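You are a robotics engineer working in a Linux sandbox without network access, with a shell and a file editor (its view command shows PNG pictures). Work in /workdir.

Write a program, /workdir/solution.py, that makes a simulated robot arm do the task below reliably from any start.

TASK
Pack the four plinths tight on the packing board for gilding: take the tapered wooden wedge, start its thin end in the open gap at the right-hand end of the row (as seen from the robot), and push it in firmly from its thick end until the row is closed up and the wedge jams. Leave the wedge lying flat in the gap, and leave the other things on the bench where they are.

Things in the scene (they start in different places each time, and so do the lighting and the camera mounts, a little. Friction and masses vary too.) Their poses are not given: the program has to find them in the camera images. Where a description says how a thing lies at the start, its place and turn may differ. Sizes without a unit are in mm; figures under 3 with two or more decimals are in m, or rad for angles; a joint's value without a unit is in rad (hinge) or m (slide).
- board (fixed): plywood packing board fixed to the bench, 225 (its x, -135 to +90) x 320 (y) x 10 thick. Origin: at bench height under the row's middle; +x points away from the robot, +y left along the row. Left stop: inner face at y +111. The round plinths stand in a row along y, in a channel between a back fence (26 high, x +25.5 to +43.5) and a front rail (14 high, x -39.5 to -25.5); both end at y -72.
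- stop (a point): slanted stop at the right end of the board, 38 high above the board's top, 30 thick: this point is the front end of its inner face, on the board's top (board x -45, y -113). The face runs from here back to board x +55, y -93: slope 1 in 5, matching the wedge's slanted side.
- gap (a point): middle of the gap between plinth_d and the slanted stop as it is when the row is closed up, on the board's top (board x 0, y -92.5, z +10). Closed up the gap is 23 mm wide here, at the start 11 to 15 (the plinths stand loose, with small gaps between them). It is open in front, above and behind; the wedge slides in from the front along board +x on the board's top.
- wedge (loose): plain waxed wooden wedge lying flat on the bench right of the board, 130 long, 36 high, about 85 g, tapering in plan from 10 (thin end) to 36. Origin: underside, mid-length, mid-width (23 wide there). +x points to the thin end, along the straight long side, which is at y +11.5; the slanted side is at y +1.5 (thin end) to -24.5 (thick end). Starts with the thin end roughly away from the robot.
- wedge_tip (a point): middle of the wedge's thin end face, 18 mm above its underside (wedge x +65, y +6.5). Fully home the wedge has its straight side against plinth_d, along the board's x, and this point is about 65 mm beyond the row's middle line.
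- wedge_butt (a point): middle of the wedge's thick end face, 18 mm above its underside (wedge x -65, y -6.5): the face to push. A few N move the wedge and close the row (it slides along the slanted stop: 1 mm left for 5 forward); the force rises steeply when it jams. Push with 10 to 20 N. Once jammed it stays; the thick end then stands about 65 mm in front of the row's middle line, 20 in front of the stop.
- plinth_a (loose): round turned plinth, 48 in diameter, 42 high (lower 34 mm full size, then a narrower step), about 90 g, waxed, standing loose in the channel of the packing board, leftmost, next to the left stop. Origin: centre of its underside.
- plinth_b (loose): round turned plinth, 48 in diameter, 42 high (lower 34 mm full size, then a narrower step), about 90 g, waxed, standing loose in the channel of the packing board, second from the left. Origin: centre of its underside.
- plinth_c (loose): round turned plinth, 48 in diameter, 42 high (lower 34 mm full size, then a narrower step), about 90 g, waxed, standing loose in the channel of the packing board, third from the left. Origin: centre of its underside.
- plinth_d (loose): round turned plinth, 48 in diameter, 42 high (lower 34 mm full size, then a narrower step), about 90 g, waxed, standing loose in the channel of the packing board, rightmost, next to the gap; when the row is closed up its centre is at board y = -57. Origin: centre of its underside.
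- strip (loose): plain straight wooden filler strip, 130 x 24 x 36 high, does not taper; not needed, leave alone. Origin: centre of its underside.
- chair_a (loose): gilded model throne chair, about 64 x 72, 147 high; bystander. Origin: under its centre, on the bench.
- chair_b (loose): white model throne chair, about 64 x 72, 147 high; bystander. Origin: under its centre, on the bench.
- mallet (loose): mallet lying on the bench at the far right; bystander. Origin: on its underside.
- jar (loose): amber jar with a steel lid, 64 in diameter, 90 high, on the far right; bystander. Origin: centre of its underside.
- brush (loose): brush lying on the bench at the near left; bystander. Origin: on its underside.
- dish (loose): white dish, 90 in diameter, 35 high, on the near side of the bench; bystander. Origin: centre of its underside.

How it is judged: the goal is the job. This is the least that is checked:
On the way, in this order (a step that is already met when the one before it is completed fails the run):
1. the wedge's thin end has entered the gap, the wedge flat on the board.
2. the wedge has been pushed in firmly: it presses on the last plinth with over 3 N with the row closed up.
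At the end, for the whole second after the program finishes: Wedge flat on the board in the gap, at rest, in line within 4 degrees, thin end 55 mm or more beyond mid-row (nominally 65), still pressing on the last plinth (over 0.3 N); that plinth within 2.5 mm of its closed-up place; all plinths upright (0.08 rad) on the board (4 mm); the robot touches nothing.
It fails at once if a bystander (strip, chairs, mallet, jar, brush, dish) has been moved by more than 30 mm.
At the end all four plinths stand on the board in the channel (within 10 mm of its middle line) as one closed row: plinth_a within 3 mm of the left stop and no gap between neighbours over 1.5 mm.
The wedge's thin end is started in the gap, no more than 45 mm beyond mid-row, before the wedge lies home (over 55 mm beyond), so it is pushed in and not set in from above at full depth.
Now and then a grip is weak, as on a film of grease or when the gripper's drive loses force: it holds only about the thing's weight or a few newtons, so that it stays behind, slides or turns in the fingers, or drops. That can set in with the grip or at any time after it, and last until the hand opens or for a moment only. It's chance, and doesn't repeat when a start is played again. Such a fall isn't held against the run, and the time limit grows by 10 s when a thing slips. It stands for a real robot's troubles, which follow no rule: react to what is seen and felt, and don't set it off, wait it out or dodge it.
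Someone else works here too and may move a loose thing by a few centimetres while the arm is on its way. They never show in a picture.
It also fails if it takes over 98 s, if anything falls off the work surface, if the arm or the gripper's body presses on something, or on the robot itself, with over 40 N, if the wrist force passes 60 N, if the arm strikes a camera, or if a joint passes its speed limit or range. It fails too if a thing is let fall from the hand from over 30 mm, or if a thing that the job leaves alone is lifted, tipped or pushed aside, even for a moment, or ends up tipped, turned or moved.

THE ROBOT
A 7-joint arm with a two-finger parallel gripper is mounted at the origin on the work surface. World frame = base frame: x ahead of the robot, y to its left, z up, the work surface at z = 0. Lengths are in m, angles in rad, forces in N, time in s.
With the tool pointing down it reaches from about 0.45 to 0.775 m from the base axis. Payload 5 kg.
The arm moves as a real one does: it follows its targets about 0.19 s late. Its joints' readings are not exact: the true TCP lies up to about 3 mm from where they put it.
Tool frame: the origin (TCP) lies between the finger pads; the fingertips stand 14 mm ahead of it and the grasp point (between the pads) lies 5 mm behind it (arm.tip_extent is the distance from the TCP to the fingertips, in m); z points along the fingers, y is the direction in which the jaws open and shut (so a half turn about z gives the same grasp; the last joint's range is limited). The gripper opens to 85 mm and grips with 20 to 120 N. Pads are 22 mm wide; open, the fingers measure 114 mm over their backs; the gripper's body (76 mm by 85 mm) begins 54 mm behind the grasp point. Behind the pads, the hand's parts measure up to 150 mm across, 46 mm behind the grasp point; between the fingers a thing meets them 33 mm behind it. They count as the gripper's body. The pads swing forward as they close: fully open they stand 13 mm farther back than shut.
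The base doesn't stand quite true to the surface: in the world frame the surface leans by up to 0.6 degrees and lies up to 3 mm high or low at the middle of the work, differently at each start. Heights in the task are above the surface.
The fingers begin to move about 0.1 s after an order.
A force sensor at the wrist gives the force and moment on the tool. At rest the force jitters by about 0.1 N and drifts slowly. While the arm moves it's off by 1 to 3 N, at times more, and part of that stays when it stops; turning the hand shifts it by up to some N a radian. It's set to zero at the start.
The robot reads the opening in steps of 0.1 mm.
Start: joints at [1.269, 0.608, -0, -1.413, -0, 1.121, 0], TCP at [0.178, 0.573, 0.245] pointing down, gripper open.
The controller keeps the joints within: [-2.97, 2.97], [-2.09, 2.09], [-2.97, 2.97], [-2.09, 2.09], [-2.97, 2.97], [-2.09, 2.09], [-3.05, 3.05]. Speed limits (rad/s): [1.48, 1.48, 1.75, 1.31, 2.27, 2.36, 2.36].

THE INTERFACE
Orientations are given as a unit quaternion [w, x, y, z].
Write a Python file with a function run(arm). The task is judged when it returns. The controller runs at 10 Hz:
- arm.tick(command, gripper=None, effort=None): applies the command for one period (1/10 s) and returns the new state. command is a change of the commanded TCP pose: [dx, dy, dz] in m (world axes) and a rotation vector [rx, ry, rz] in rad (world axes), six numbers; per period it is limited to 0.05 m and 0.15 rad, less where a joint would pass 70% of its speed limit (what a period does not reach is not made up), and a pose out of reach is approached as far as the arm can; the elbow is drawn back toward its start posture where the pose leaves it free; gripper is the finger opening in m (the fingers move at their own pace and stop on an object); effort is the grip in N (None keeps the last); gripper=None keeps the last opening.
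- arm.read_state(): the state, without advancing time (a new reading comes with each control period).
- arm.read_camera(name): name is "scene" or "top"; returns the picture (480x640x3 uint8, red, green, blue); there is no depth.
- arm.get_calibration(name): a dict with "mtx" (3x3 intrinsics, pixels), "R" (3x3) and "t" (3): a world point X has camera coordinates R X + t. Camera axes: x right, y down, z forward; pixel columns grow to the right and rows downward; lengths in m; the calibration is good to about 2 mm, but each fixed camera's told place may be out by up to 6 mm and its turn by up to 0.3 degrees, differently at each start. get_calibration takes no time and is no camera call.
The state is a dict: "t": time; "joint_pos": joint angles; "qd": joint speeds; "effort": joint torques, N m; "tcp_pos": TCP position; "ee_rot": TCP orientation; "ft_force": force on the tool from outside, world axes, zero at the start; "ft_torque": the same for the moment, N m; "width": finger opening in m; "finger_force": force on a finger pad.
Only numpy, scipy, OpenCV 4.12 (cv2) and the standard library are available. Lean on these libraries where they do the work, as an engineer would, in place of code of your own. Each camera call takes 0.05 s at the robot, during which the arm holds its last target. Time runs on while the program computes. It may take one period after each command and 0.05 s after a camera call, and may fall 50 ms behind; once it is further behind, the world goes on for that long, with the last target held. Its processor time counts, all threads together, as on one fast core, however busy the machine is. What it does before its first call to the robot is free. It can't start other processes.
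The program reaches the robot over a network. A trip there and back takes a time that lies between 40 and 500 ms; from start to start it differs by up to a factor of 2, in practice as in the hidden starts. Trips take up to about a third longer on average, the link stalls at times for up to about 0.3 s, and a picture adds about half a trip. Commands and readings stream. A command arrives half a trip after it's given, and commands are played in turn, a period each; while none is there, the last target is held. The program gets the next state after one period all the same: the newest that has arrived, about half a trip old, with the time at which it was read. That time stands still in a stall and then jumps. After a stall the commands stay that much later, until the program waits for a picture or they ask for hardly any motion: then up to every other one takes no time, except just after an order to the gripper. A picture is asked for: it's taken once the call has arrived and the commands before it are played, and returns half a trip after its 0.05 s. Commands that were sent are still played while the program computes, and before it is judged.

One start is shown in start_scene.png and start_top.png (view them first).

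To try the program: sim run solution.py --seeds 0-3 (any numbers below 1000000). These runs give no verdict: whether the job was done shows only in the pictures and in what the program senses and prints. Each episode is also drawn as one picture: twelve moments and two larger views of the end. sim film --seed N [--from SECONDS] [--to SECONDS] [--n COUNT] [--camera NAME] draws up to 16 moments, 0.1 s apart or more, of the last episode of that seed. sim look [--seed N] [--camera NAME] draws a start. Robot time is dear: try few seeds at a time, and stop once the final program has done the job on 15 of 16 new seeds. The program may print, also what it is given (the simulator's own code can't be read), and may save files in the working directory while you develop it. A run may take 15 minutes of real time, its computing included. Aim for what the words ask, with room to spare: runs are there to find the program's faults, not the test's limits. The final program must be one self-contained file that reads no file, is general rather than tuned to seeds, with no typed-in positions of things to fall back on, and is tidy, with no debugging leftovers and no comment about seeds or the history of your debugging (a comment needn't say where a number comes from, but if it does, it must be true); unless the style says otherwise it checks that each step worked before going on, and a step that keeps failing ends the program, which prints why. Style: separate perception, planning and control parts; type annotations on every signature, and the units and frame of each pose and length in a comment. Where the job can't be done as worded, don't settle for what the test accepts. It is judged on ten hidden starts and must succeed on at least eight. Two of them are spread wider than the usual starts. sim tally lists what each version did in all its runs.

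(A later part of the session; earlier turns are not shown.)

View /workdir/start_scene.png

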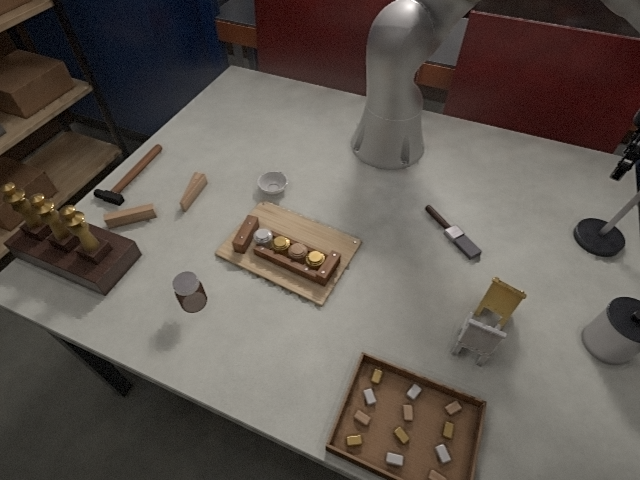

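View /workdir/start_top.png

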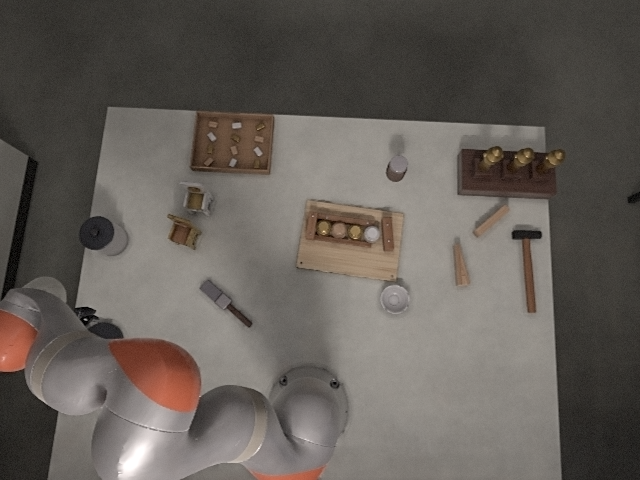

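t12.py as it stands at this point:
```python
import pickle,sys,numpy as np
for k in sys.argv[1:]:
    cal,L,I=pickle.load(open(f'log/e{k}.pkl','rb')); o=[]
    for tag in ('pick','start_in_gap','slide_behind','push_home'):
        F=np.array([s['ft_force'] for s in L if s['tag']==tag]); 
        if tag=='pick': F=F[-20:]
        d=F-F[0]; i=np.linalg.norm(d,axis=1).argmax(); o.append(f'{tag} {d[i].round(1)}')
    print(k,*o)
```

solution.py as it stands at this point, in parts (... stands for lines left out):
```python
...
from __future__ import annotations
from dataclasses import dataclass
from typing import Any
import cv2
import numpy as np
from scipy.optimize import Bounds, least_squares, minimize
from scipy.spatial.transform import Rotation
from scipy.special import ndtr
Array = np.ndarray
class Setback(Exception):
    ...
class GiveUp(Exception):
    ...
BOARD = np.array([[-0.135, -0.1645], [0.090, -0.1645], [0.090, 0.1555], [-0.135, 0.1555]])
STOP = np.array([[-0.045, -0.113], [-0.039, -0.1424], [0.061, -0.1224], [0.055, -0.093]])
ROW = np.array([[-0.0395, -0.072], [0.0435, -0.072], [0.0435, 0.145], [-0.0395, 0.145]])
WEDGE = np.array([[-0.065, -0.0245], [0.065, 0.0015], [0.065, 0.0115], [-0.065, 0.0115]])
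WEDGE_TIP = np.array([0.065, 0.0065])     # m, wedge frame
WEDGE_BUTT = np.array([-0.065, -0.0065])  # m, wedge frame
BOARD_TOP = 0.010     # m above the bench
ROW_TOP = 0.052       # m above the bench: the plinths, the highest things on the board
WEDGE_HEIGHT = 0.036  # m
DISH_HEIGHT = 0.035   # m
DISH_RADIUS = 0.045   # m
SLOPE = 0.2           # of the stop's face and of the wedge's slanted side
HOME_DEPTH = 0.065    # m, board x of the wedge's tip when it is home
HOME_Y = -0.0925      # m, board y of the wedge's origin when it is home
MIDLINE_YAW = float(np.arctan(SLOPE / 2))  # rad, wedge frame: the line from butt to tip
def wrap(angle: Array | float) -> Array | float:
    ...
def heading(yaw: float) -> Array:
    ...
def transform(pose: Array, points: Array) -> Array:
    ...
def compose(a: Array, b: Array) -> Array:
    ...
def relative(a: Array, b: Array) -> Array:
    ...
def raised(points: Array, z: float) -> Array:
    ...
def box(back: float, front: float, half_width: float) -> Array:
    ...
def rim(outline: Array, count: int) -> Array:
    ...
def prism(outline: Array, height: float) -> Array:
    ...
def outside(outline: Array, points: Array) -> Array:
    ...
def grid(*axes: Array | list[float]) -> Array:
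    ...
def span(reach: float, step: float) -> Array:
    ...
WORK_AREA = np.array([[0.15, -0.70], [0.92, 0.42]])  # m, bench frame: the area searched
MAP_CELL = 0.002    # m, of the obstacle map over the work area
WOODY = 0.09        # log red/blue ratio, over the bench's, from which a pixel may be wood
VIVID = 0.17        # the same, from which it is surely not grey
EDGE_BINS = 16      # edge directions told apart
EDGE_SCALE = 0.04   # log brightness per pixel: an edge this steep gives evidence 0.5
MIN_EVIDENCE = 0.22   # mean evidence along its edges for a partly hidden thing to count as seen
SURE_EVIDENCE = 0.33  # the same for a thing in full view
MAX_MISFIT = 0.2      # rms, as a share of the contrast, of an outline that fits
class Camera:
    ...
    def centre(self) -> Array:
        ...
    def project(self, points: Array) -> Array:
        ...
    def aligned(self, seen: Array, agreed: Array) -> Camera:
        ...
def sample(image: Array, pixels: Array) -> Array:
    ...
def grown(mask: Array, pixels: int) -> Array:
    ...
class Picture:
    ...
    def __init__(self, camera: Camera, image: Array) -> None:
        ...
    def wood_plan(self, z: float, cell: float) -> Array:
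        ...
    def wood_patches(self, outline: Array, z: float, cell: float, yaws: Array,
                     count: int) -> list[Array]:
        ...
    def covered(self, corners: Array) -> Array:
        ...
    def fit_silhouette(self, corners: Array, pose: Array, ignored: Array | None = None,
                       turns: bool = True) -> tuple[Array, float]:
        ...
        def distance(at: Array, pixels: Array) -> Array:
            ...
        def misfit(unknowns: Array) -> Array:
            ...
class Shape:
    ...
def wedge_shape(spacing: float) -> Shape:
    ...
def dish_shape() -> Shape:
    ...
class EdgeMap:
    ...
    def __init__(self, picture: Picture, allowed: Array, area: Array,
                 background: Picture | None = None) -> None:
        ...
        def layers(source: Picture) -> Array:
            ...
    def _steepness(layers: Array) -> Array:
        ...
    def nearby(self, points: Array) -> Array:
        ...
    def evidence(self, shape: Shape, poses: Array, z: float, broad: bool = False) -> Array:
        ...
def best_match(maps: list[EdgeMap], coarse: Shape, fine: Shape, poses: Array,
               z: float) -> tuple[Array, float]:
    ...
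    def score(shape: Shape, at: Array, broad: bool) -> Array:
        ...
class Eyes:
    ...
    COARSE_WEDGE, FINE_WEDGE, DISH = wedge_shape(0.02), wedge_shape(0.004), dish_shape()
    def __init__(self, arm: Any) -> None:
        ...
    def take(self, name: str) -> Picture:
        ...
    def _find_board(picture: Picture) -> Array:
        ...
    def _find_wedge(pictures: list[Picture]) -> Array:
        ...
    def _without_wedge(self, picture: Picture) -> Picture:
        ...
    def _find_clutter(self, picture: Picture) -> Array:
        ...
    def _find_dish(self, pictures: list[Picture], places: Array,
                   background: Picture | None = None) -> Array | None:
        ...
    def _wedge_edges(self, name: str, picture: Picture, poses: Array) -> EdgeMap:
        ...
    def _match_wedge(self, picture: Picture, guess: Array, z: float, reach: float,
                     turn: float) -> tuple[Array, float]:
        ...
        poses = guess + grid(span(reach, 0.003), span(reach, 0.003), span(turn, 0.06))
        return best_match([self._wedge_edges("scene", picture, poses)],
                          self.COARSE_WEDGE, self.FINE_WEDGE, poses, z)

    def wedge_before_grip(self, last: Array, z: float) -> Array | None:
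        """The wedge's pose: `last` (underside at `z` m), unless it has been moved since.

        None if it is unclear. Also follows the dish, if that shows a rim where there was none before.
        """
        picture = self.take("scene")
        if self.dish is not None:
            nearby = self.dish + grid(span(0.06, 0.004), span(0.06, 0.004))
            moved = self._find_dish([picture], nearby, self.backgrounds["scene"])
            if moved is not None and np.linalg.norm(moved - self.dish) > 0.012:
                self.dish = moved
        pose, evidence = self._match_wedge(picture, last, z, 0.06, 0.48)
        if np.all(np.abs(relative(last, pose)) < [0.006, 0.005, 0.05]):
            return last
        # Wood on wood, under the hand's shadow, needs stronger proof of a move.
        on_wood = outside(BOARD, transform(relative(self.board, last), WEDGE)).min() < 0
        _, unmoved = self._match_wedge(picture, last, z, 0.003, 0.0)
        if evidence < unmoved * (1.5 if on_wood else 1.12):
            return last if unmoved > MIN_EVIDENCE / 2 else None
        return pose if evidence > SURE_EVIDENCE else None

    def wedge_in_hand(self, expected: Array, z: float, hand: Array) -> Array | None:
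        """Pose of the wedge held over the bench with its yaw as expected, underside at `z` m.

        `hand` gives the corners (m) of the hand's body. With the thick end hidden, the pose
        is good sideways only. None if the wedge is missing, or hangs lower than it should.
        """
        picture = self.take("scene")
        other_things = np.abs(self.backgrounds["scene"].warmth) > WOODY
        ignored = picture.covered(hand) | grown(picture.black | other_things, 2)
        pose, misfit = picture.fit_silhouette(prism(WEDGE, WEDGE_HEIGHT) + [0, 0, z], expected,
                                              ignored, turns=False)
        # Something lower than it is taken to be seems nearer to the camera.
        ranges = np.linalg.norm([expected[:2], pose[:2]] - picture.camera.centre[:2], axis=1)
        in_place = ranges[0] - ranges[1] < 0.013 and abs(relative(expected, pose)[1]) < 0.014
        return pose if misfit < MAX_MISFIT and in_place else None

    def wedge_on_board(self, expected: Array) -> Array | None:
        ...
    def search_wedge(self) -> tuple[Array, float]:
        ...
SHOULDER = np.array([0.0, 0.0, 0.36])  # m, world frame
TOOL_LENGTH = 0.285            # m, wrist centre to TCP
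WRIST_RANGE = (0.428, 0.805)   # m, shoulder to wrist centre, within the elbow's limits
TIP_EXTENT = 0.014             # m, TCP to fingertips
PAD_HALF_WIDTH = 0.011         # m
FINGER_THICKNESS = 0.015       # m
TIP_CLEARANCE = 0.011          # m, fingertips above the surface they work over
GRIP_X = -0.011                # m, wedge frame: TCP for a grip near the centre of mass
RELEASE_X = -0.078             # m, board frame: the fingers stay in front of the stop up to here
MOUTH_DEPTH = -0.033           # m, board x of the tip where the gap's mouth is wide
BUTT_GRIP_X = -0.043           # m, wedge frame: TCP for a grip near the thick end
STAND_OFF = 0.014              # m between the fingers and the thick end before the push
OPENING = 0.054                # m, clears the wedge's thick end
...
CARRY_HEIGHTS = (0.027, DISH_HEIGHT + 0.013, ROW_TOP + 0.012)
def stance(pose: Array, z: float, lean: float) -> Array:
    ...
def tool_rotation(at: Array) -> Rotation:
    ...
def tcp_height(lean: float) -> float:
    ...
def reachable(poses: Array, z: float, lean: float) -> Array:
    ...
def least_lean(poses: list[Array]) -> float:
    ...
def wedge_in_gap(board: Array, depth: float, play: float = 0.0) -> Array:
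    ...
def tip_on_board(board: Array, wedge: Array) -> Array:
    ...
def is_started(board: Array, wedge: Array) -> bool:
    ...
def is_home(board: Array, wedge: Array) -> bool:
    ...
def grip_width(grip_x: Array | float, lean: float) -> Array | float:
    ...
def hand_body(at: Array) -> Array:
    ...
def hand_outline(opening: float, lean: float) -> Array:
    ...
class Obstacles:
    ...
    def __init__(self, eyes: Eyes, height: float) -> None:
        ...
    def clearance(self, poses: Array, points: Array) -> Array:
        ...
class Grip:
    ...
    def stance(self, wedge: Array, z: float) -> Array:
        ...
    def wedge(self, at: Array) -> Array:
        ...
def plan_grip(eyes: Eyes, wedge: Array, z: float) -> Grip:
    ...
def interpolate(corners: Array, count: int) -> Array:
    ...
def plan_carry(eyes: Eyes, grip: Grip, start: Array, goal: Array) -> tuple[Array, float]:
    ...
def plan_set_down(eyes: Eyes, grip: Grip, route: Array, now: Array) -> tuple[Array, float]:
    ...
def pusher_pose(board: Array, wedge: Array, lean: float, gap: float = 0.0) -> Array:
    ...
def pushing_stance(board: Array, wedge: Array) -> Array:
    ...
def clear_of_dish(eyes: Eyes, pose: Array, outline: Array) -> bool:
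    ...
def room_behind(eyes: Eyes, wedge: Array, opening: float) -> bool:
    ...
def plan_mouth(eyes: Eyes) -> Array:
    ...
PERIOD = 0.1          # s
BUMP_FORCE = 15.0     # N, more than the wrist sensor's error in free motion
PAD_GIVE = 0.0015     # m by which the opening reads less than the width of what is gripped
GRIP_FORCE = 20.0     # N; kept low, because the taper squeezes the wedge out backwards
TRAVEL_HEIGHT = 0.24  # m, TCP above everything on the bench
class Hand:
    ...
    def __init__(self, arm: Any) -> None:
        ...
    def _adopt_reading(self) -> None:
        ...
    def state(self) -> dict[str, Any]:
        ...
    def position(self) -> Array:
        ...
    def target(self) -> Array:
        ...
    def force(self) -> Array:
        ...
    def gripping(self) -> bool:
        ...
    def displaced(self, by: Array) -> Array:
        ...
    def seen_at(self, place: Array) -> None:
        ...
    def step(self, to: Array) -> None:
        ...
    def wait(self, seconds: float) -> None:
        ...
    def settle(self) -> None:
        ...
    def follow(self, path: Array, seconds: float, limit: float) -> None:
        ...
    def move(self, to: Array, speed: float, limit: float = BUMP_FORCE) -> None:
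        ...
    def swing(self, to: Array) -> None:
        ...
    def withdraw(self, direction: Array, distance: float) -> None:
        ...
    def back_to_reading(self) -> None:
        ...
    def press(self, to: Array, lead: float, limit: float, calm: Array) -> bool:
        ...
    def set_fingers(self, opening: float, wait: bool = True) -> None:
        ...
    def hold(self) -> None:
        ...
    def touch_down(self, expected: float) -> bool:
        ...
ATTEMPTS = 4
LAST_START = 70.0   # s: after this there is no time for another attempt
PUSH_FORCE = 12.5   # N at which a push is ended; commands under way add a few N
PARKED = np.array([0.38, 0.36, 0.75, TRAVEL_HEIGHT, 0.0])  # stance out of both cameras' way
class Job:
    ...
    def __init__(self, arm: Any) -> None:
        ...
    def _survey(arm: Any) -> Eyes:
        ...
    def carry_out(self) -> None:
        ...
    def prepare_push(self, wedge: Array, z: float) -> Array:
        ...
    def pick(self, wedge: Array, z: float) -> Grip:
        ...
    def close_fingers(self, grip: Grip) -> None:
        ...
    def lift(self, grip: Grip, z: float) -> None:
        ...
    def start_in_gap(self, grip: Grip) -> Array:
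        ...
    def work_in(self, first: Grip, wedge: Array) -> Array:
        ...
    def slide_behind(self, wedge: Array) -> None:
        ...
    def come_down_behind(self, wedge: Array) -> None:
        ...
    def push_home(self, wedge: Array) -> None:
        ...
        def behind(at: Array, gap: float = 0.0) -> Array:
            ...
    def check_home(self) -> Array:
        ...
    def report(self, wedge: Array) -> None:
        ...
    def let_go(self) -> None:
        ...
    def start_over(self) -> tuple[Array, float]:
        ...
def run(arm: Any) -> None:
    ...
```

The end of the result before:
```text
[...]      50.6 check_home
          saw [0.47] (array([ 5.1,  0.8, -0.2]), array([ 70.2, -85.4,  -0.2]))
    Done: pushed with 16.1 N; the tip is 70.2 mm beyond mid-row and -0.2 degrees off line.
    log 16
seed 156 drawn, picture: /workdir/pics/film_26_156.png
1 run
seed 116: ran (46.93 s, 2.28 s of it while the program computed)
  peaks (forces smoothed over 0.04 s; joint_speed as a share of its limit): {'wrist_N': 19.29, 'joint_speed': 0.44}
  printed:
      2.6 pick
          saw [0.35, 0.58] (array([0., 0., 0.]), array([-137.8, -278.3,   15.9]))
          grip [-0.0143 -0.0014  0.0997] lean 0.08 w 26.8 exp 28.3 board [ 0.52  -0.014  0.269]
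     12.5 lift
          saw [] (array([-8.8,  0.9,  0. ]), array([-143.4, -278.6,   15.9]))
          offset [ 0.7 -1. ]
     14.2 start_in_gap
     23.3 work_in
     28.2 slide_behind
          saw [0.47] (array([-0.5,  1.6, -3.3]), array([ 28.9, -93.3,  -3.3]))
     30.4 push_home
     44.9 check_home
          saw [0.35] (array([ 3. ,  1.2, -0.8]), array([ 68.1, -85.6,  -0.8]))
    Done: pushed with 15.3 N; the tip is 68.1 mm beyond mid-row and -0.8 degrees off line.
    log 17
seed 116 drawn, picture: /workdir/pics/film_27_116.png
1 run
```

```bash
cd /workdir; python3 - <<'E'
exec(open('ed.py').read())
rep("        None if it is unclear. Also follows the dish, if that shows a rim where there was none before.","        None if it is unclear. Also follows the dish, if a rim shows where there was none.")
rep("[1]) < 0.014","[1]) < 0.017")
save()
import pickle
for k,t in ((16,8.7),(10,6.5),(7,6.4)):
    L=pickle.load(open(f'log/e{k}.pkl','rb'))[1]; print(k,min(L,key=lambda s:abs(s['t']-t))['tcp_pos'])
E
sim run solution.py --seeds 200-203; sim run solution.py --seeds 204-207
```

```text
16 [ 0.38295175 -0.35742116  0.20394519]
10 [ 0.61377091 -0.1320046   0.24091394]
7 [ 0.52512994 -0.16192213  0.24075527]
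seed 200: ran (45.17 s, 2.23 s of it while the program computed)
  peaks (forces smoothed over 0.04 s; joint_speed as a share of its limit): {'wrist_N': 19.0, 'joint_speed': 0.41}
  printed:
    Done: pushed with 15.1 N; the tip is 68.5 mm beyond mid-row and 0.1 degrees off line.
seed 201: ran (50.58 s, 3.02 s of it while the program computed)
  peaks (forces smoothed over 0.04 s; joint_speed as a share of its limit): {'wrist_N': 16.69, 'joint_speed': 0.43}
  printed:
    Done: pushed with 14.4 N; the tip is 68.9 mm beyond mid-row and -0.2 degrees off line.
seed 202: ran (44.0 s, 2.21 s of it while the program computed)
  peaks (forces smoothed over 0.04 s; joint_speed as a share of its limit): {'wrist_N': 17.06, 'joint_speed': 0.43}
  printed:
    Done: pushed with 15.1 N; the tip is 69.5 mm beyond mid-row and -0.9 degrees off line.
seed 203: ran (48.93 s, 3.17 s of it while the program computed)
  peaks (forces smoothed over 0.04 s; joint_speed as a share of its limit): {'wrist_N': 21.02, 'joint_speed': 0.42}; upsets: ['wedge was moved 23 mm at 9.1 s']
  printed:
    Done: pushed with 17.3 N; the tip is 67.7 mm beyond mid-row and -0.4 degrees off line.
seed 200 drawn, picture: /workdir/pics/film_31_200.png
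seed 201 drawn, picture: /workdir/pics/film_31_201.png
seed 202 drawn, picture: /workdir/pics/film_31_202.png
seed 203 drawn, picture: /workdir/pics/film_31_203.png
4 run
seed 204: ran (46.13 s, 2.93 s of it while the program computed)
  peaks (forces smoothed over 0.04 s; joint_speed as a share of its limit): {'wrist_N': 18.15, 'joint_speed': 0.43}
  printed:
    Done: pushed with 14.6 N; the tip is 70.1 mm beyond mid-row and -0.6 degrees off line.
seed 205: ran (50.05 s, 2.33 s of it while the program computed)
  peaks (forces smoothed over 0.04 s; joint_speed as a share of its limit): {'wrist_N': 18.2, 'joint_speed': 0.41}; upsets: ['wedge was moved 21 mm at 7.6 s']
  printed:
    Done: pushed with 14.2 N; the tip is 69.7 mm beyond mid-row and 0.1 degrees off line.
seed 206: ran (51.88 s, 2.39 s of it while the program computed)
  peaks (forces smoothed over 0.04 s; joint_speed as a share of its limit): {'wrist_N': 20.02, 'joint_speed': 0.45}; upsets: ['wedge was moved 22 mm at 8.0 s']
  printed:
    Done: pushed with 14.9 N; the tip is 67.8 mm beyond mid-row and 0.4 degrees off line.
seed 207: ran (45.67 s, 2.08 s of it while the program computed)
  peaks (forces smoothed over 0.04 s; joint_speed as a share of its limit): {'wrist_N': 20.57, 'joint_speed': 0.45}; upsets: ['wedge was moved 16 mm at 6.1 s']
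  printed:
    Done: pushed with 18.2 N; the tip is 71.5 mm beyond mid-row and 0.2 degrees off line.
seed 204 drawn, picture: /workdir/pics/film_35_204.png
seed 205 drawn, picture: /workdir/pics/film_35_205.png
seed 206 drawn, picture: /workdir/pics/film_35_206.png
seed 207 drawn, picture: /workdir/pics/film_35_207.png
4 run
```

```bash
cd /workdir; sim run solution.py --seeds 208-211; sim run solution.py --seeds 212-215; sim tally | tail -4; python3 - <<'E'
import cv2,glob,numpy as np
T=[]
for s in range(200,216):
    im=cv2.imread(glob.glob(f'pics/film_*_{s}.png')[-1]); t=cv2.resize(im[675+130:675+330,600+150:600+420],None,fx=1.75,fy=1.75,interpolation=cv2.INTER_CUBIC); cv2.putText(t,str(s),(5,20),0,.7,(0,255,0),2); T.append(t)
cv2.imwrite('z.png',np.vstack([np.hstack(T[i:i+4]) for i in range(0,16,4)]))
E
```

View /workdir/z.png

```text
seed 208: ran (48.15 s, 2.61 s of it while the program computed)
  peaks (forces smoothed over 0.04 s; joint_speed as a share of its limit): {'wrist_N': 19.29, 'joint_speed': 0.44}
  printed:
    Done: pushed with 14.9 N; the tip is 68.5 mm beyond mid-row and 0.1 degrees off line.
seed 209: ran (49.1 s, 3.71 s of it while the program computed)
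  peaks (forces smoothed over 0.04 s; joint_speed as a share of its limit): {'wrist_N': 19.07, 'joint_speed': 0.44}
  printed:
    Done: pushed with 16.1 N; the tip is 70.0 mm beyond mid-row and -0.7 degrees off line.
seed 210: ran (52.25 s, 3.49 s of it while the program computed)
  peaks (forces smoothed over 0.04 s; joint_speed as a share of its limit): {'wrist_N': 16.6, 'joint_speed': 0.44}; upsets: ['wedge was moved 23 mm at 9.1 s']
  printed:
    Done: pushed with 14.7 N; the tip is 69.7 mm beyond mid-row and -0.5 degrees off line.
seed 211: ran (51.41 s, 2.61 s of it while the program computed)
  peaks (forces smoothed over 0.04 s; joint_speed as a share of its limit): {'wrist_N': 19.89, 'joint_speed': 0.42}; upsets: ['wedge was moved 22 mm at 8.4 s']
  printed:
    Done: pushed with 17.5 N; the tip is 69.7 mm beyond mid-row and -0.2 degrees off line.
seed 208 drawn, picture: /workdir/pics/film_39_208.png
seed 209 drawn, picture: /workdir/pics/film_39_209.png
seed 210 drawn, picture: /workdir/pics/film_39_210.png
seed 211 drawn, picture: /workdir/pics/film_39_211.png
4 run
seed 212: ran (49.28 s, 2.73 s of it while the program computed)
  peaks (forces smoothed over 0.04 s; joint_speed as a share of its limit): {'wrist_N': 20.77, 'joint_speed': 0.44}
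  printed:
    Done: pushed with 13.2 N; the tip is 68.2 mm beyond mid-row and -0.4 degrees off line.
seed 213: ran (47.98 s, 2.27 s of it while the program computed)
  peaks (forces smoothed over 0.04 s; joint_speed as a share of its limit): {'wrist_N': 19.7, 'joint_speed': 0.46}
  printed:
    Done: pushed with 16.6 N; the tip is 67.6 mm beyond mid-row and -0.4 degrees off line.
seed 214: ran (56.78 s, 4.38 s of it while the program computed)
  peaks (forces smoothed over 0.04 s; joint_speed as a share of its limit): {'wrist_N': 17.91, 'joint_speed': 0.43}; upsets: ['wedge was moved 24 mm at 8.6 s']
  printed:
    Done: pushed with 14.7 N; the tip is 69.5 mm beyond mid-row and -0.2 degrees off line.
seed 215: ran (48.57 s, 3.25 s of it while the program computed)
  peaks (forces smoothed over 0.04 s; joint_speed as a share of its limit): {'wrist_N': 15.85, 'joint_speed': 0.45}; upsets: ['wedge was moved 25 mm at 7.1 s']
  printed:
    Done: pushed with 14.5 N; the tip is 70.0 mm beyond mid-row and -0.5 degrees off line.
seed 212 drawn, picture: /workdir/pics/film_43_212.png
seed 213 drawn, picture: /workdir/pics/film_43_213.png
seed 214 drawn, picture: /workdir/pics/film_43_214.png
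seed 215 drawn, picture: /workdir/pics/film_43_215.png
4 run
version 10, devinj.py: 1 runs, on seeds 6; peak wrist force 5 N, highest fall 20 mm, largest shift of a thing to be left alone 0 mm
version 11, devinj.py: 1 runs, on seeds 6; peak wrist force 19 N, highest fall 20 mm, largest shift of a thing to be left alone 0 mm
version 12, dev.py: 2 runs, on seeds 116,156; peak wrist force 19 N, highest fall 0 mm, largest shift of a thing to be left alone 0 mm
version 13, solution.py as it stands: 16 runs, on seeds 200-215; peak wrist force 21 N, highest fall 0 mm, largest shift of a thing to be left alone 0 mm
```

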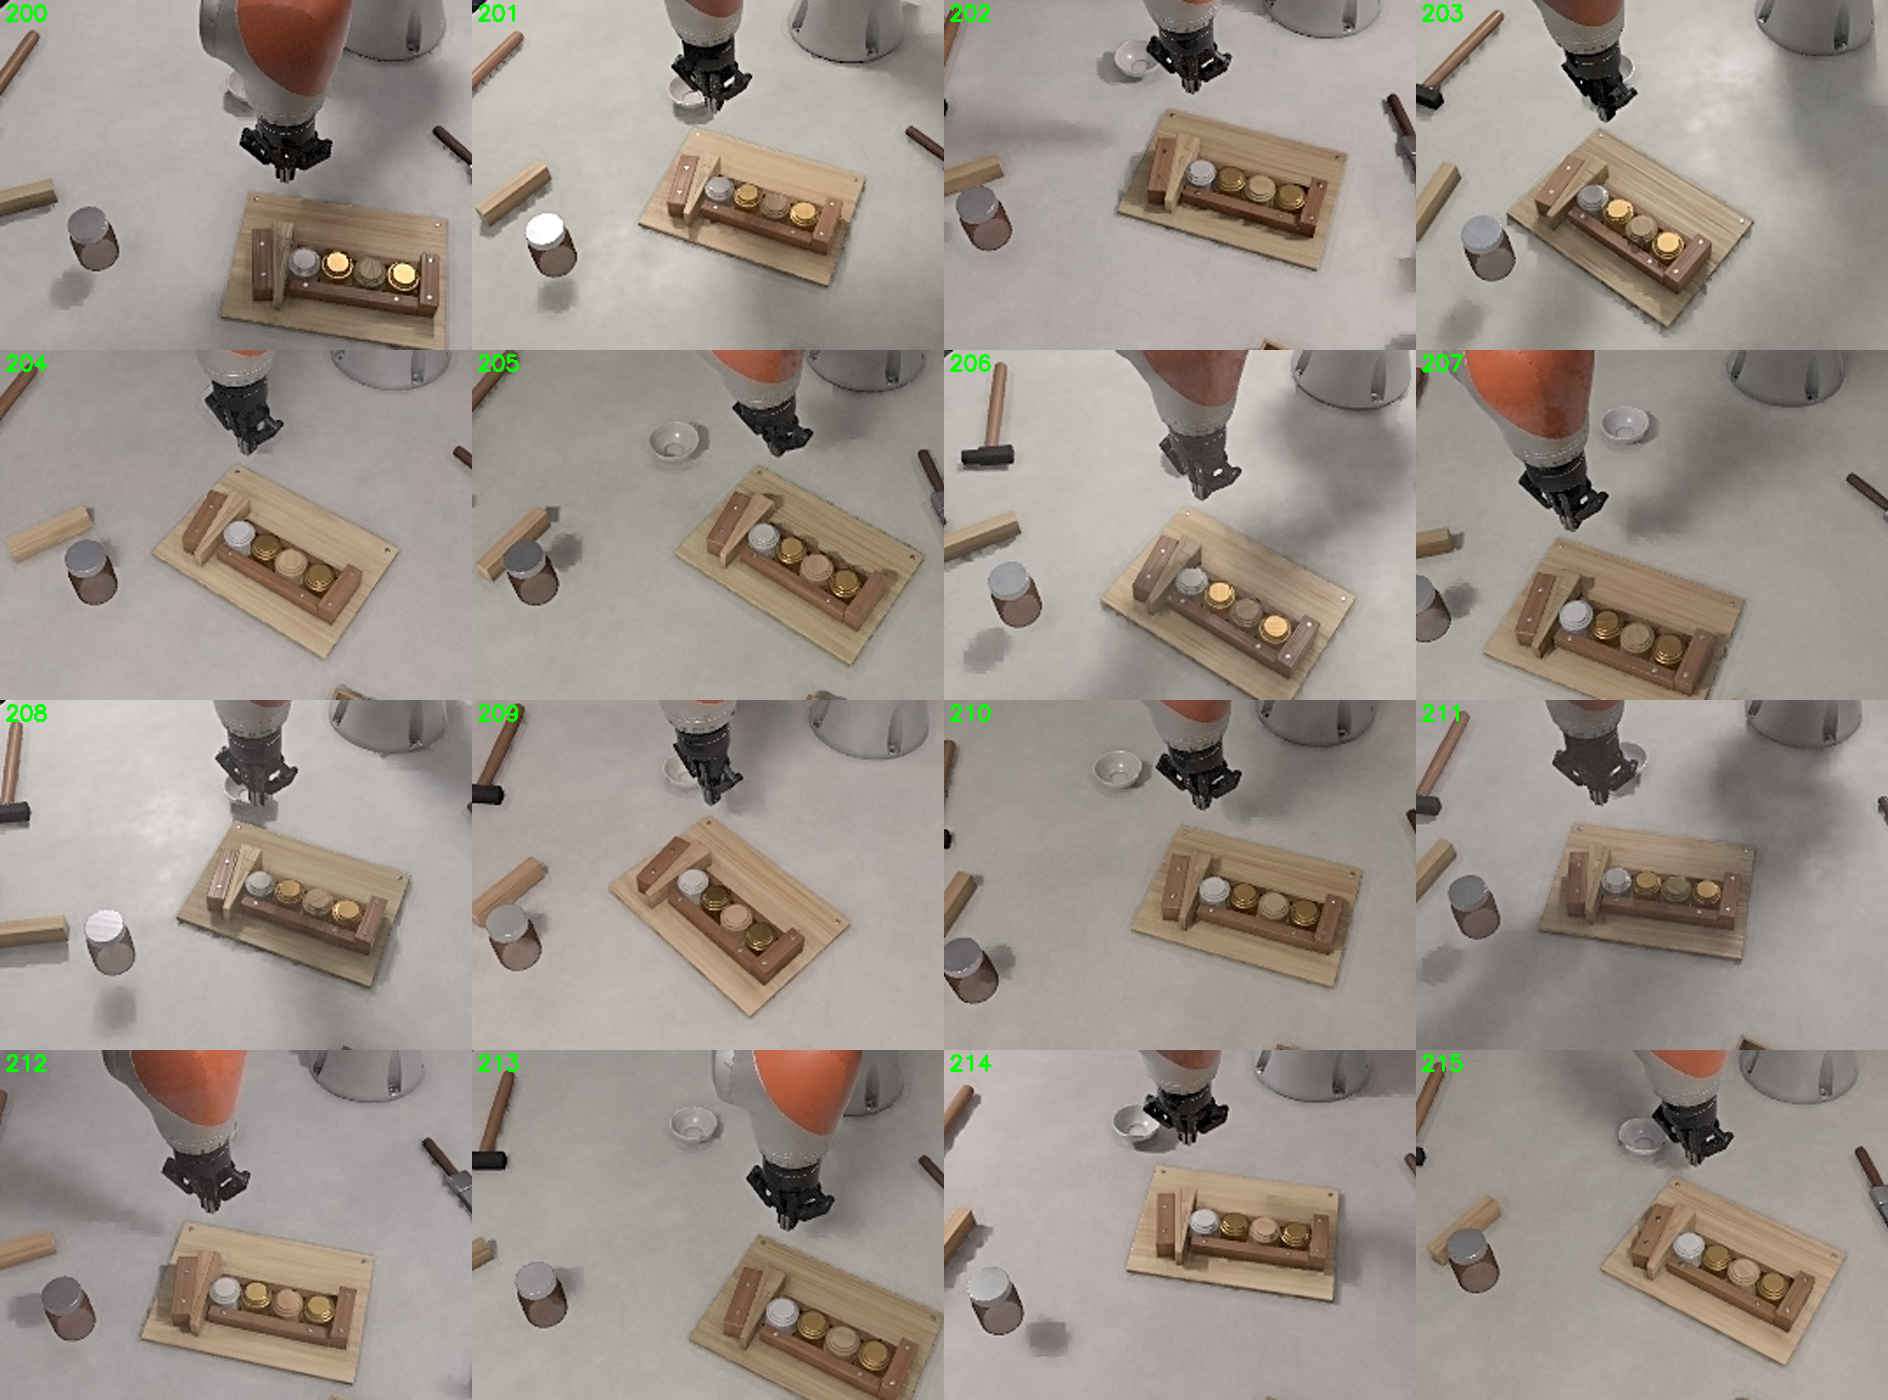

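```bash
cd /workdir; python3 - <<'E'
import ast
s=open('solution.py').read(); t=ast.parse(s)
F=[n for n in ast.walk(t) if isinstance(n,ast.FunctionDef)]
print('unannotated',[f.name for f in F if f.returns is None or any(a.annotation is None and a.arg!='self' for a in f.args.args)])
import re
names=[f.name for f in F]+re.findall(r'^([A-Z_]+) =',s,re.M)
print('unused',[n for n in names if len(re.findall(r'\b'+n+r'\b',s))<2])
print(re.findall(r'seed|pickle|open\(|debug',s))
E
sim tally | tail -1
```

```text
unannotated []
unused ['run']
[]
version 13, solution.py as it stands: 16 runs, on seeds 200-215; peak wrist force 21 N, highest fall 0 mm, largest shift of a thing to be left alone 0 mm
```

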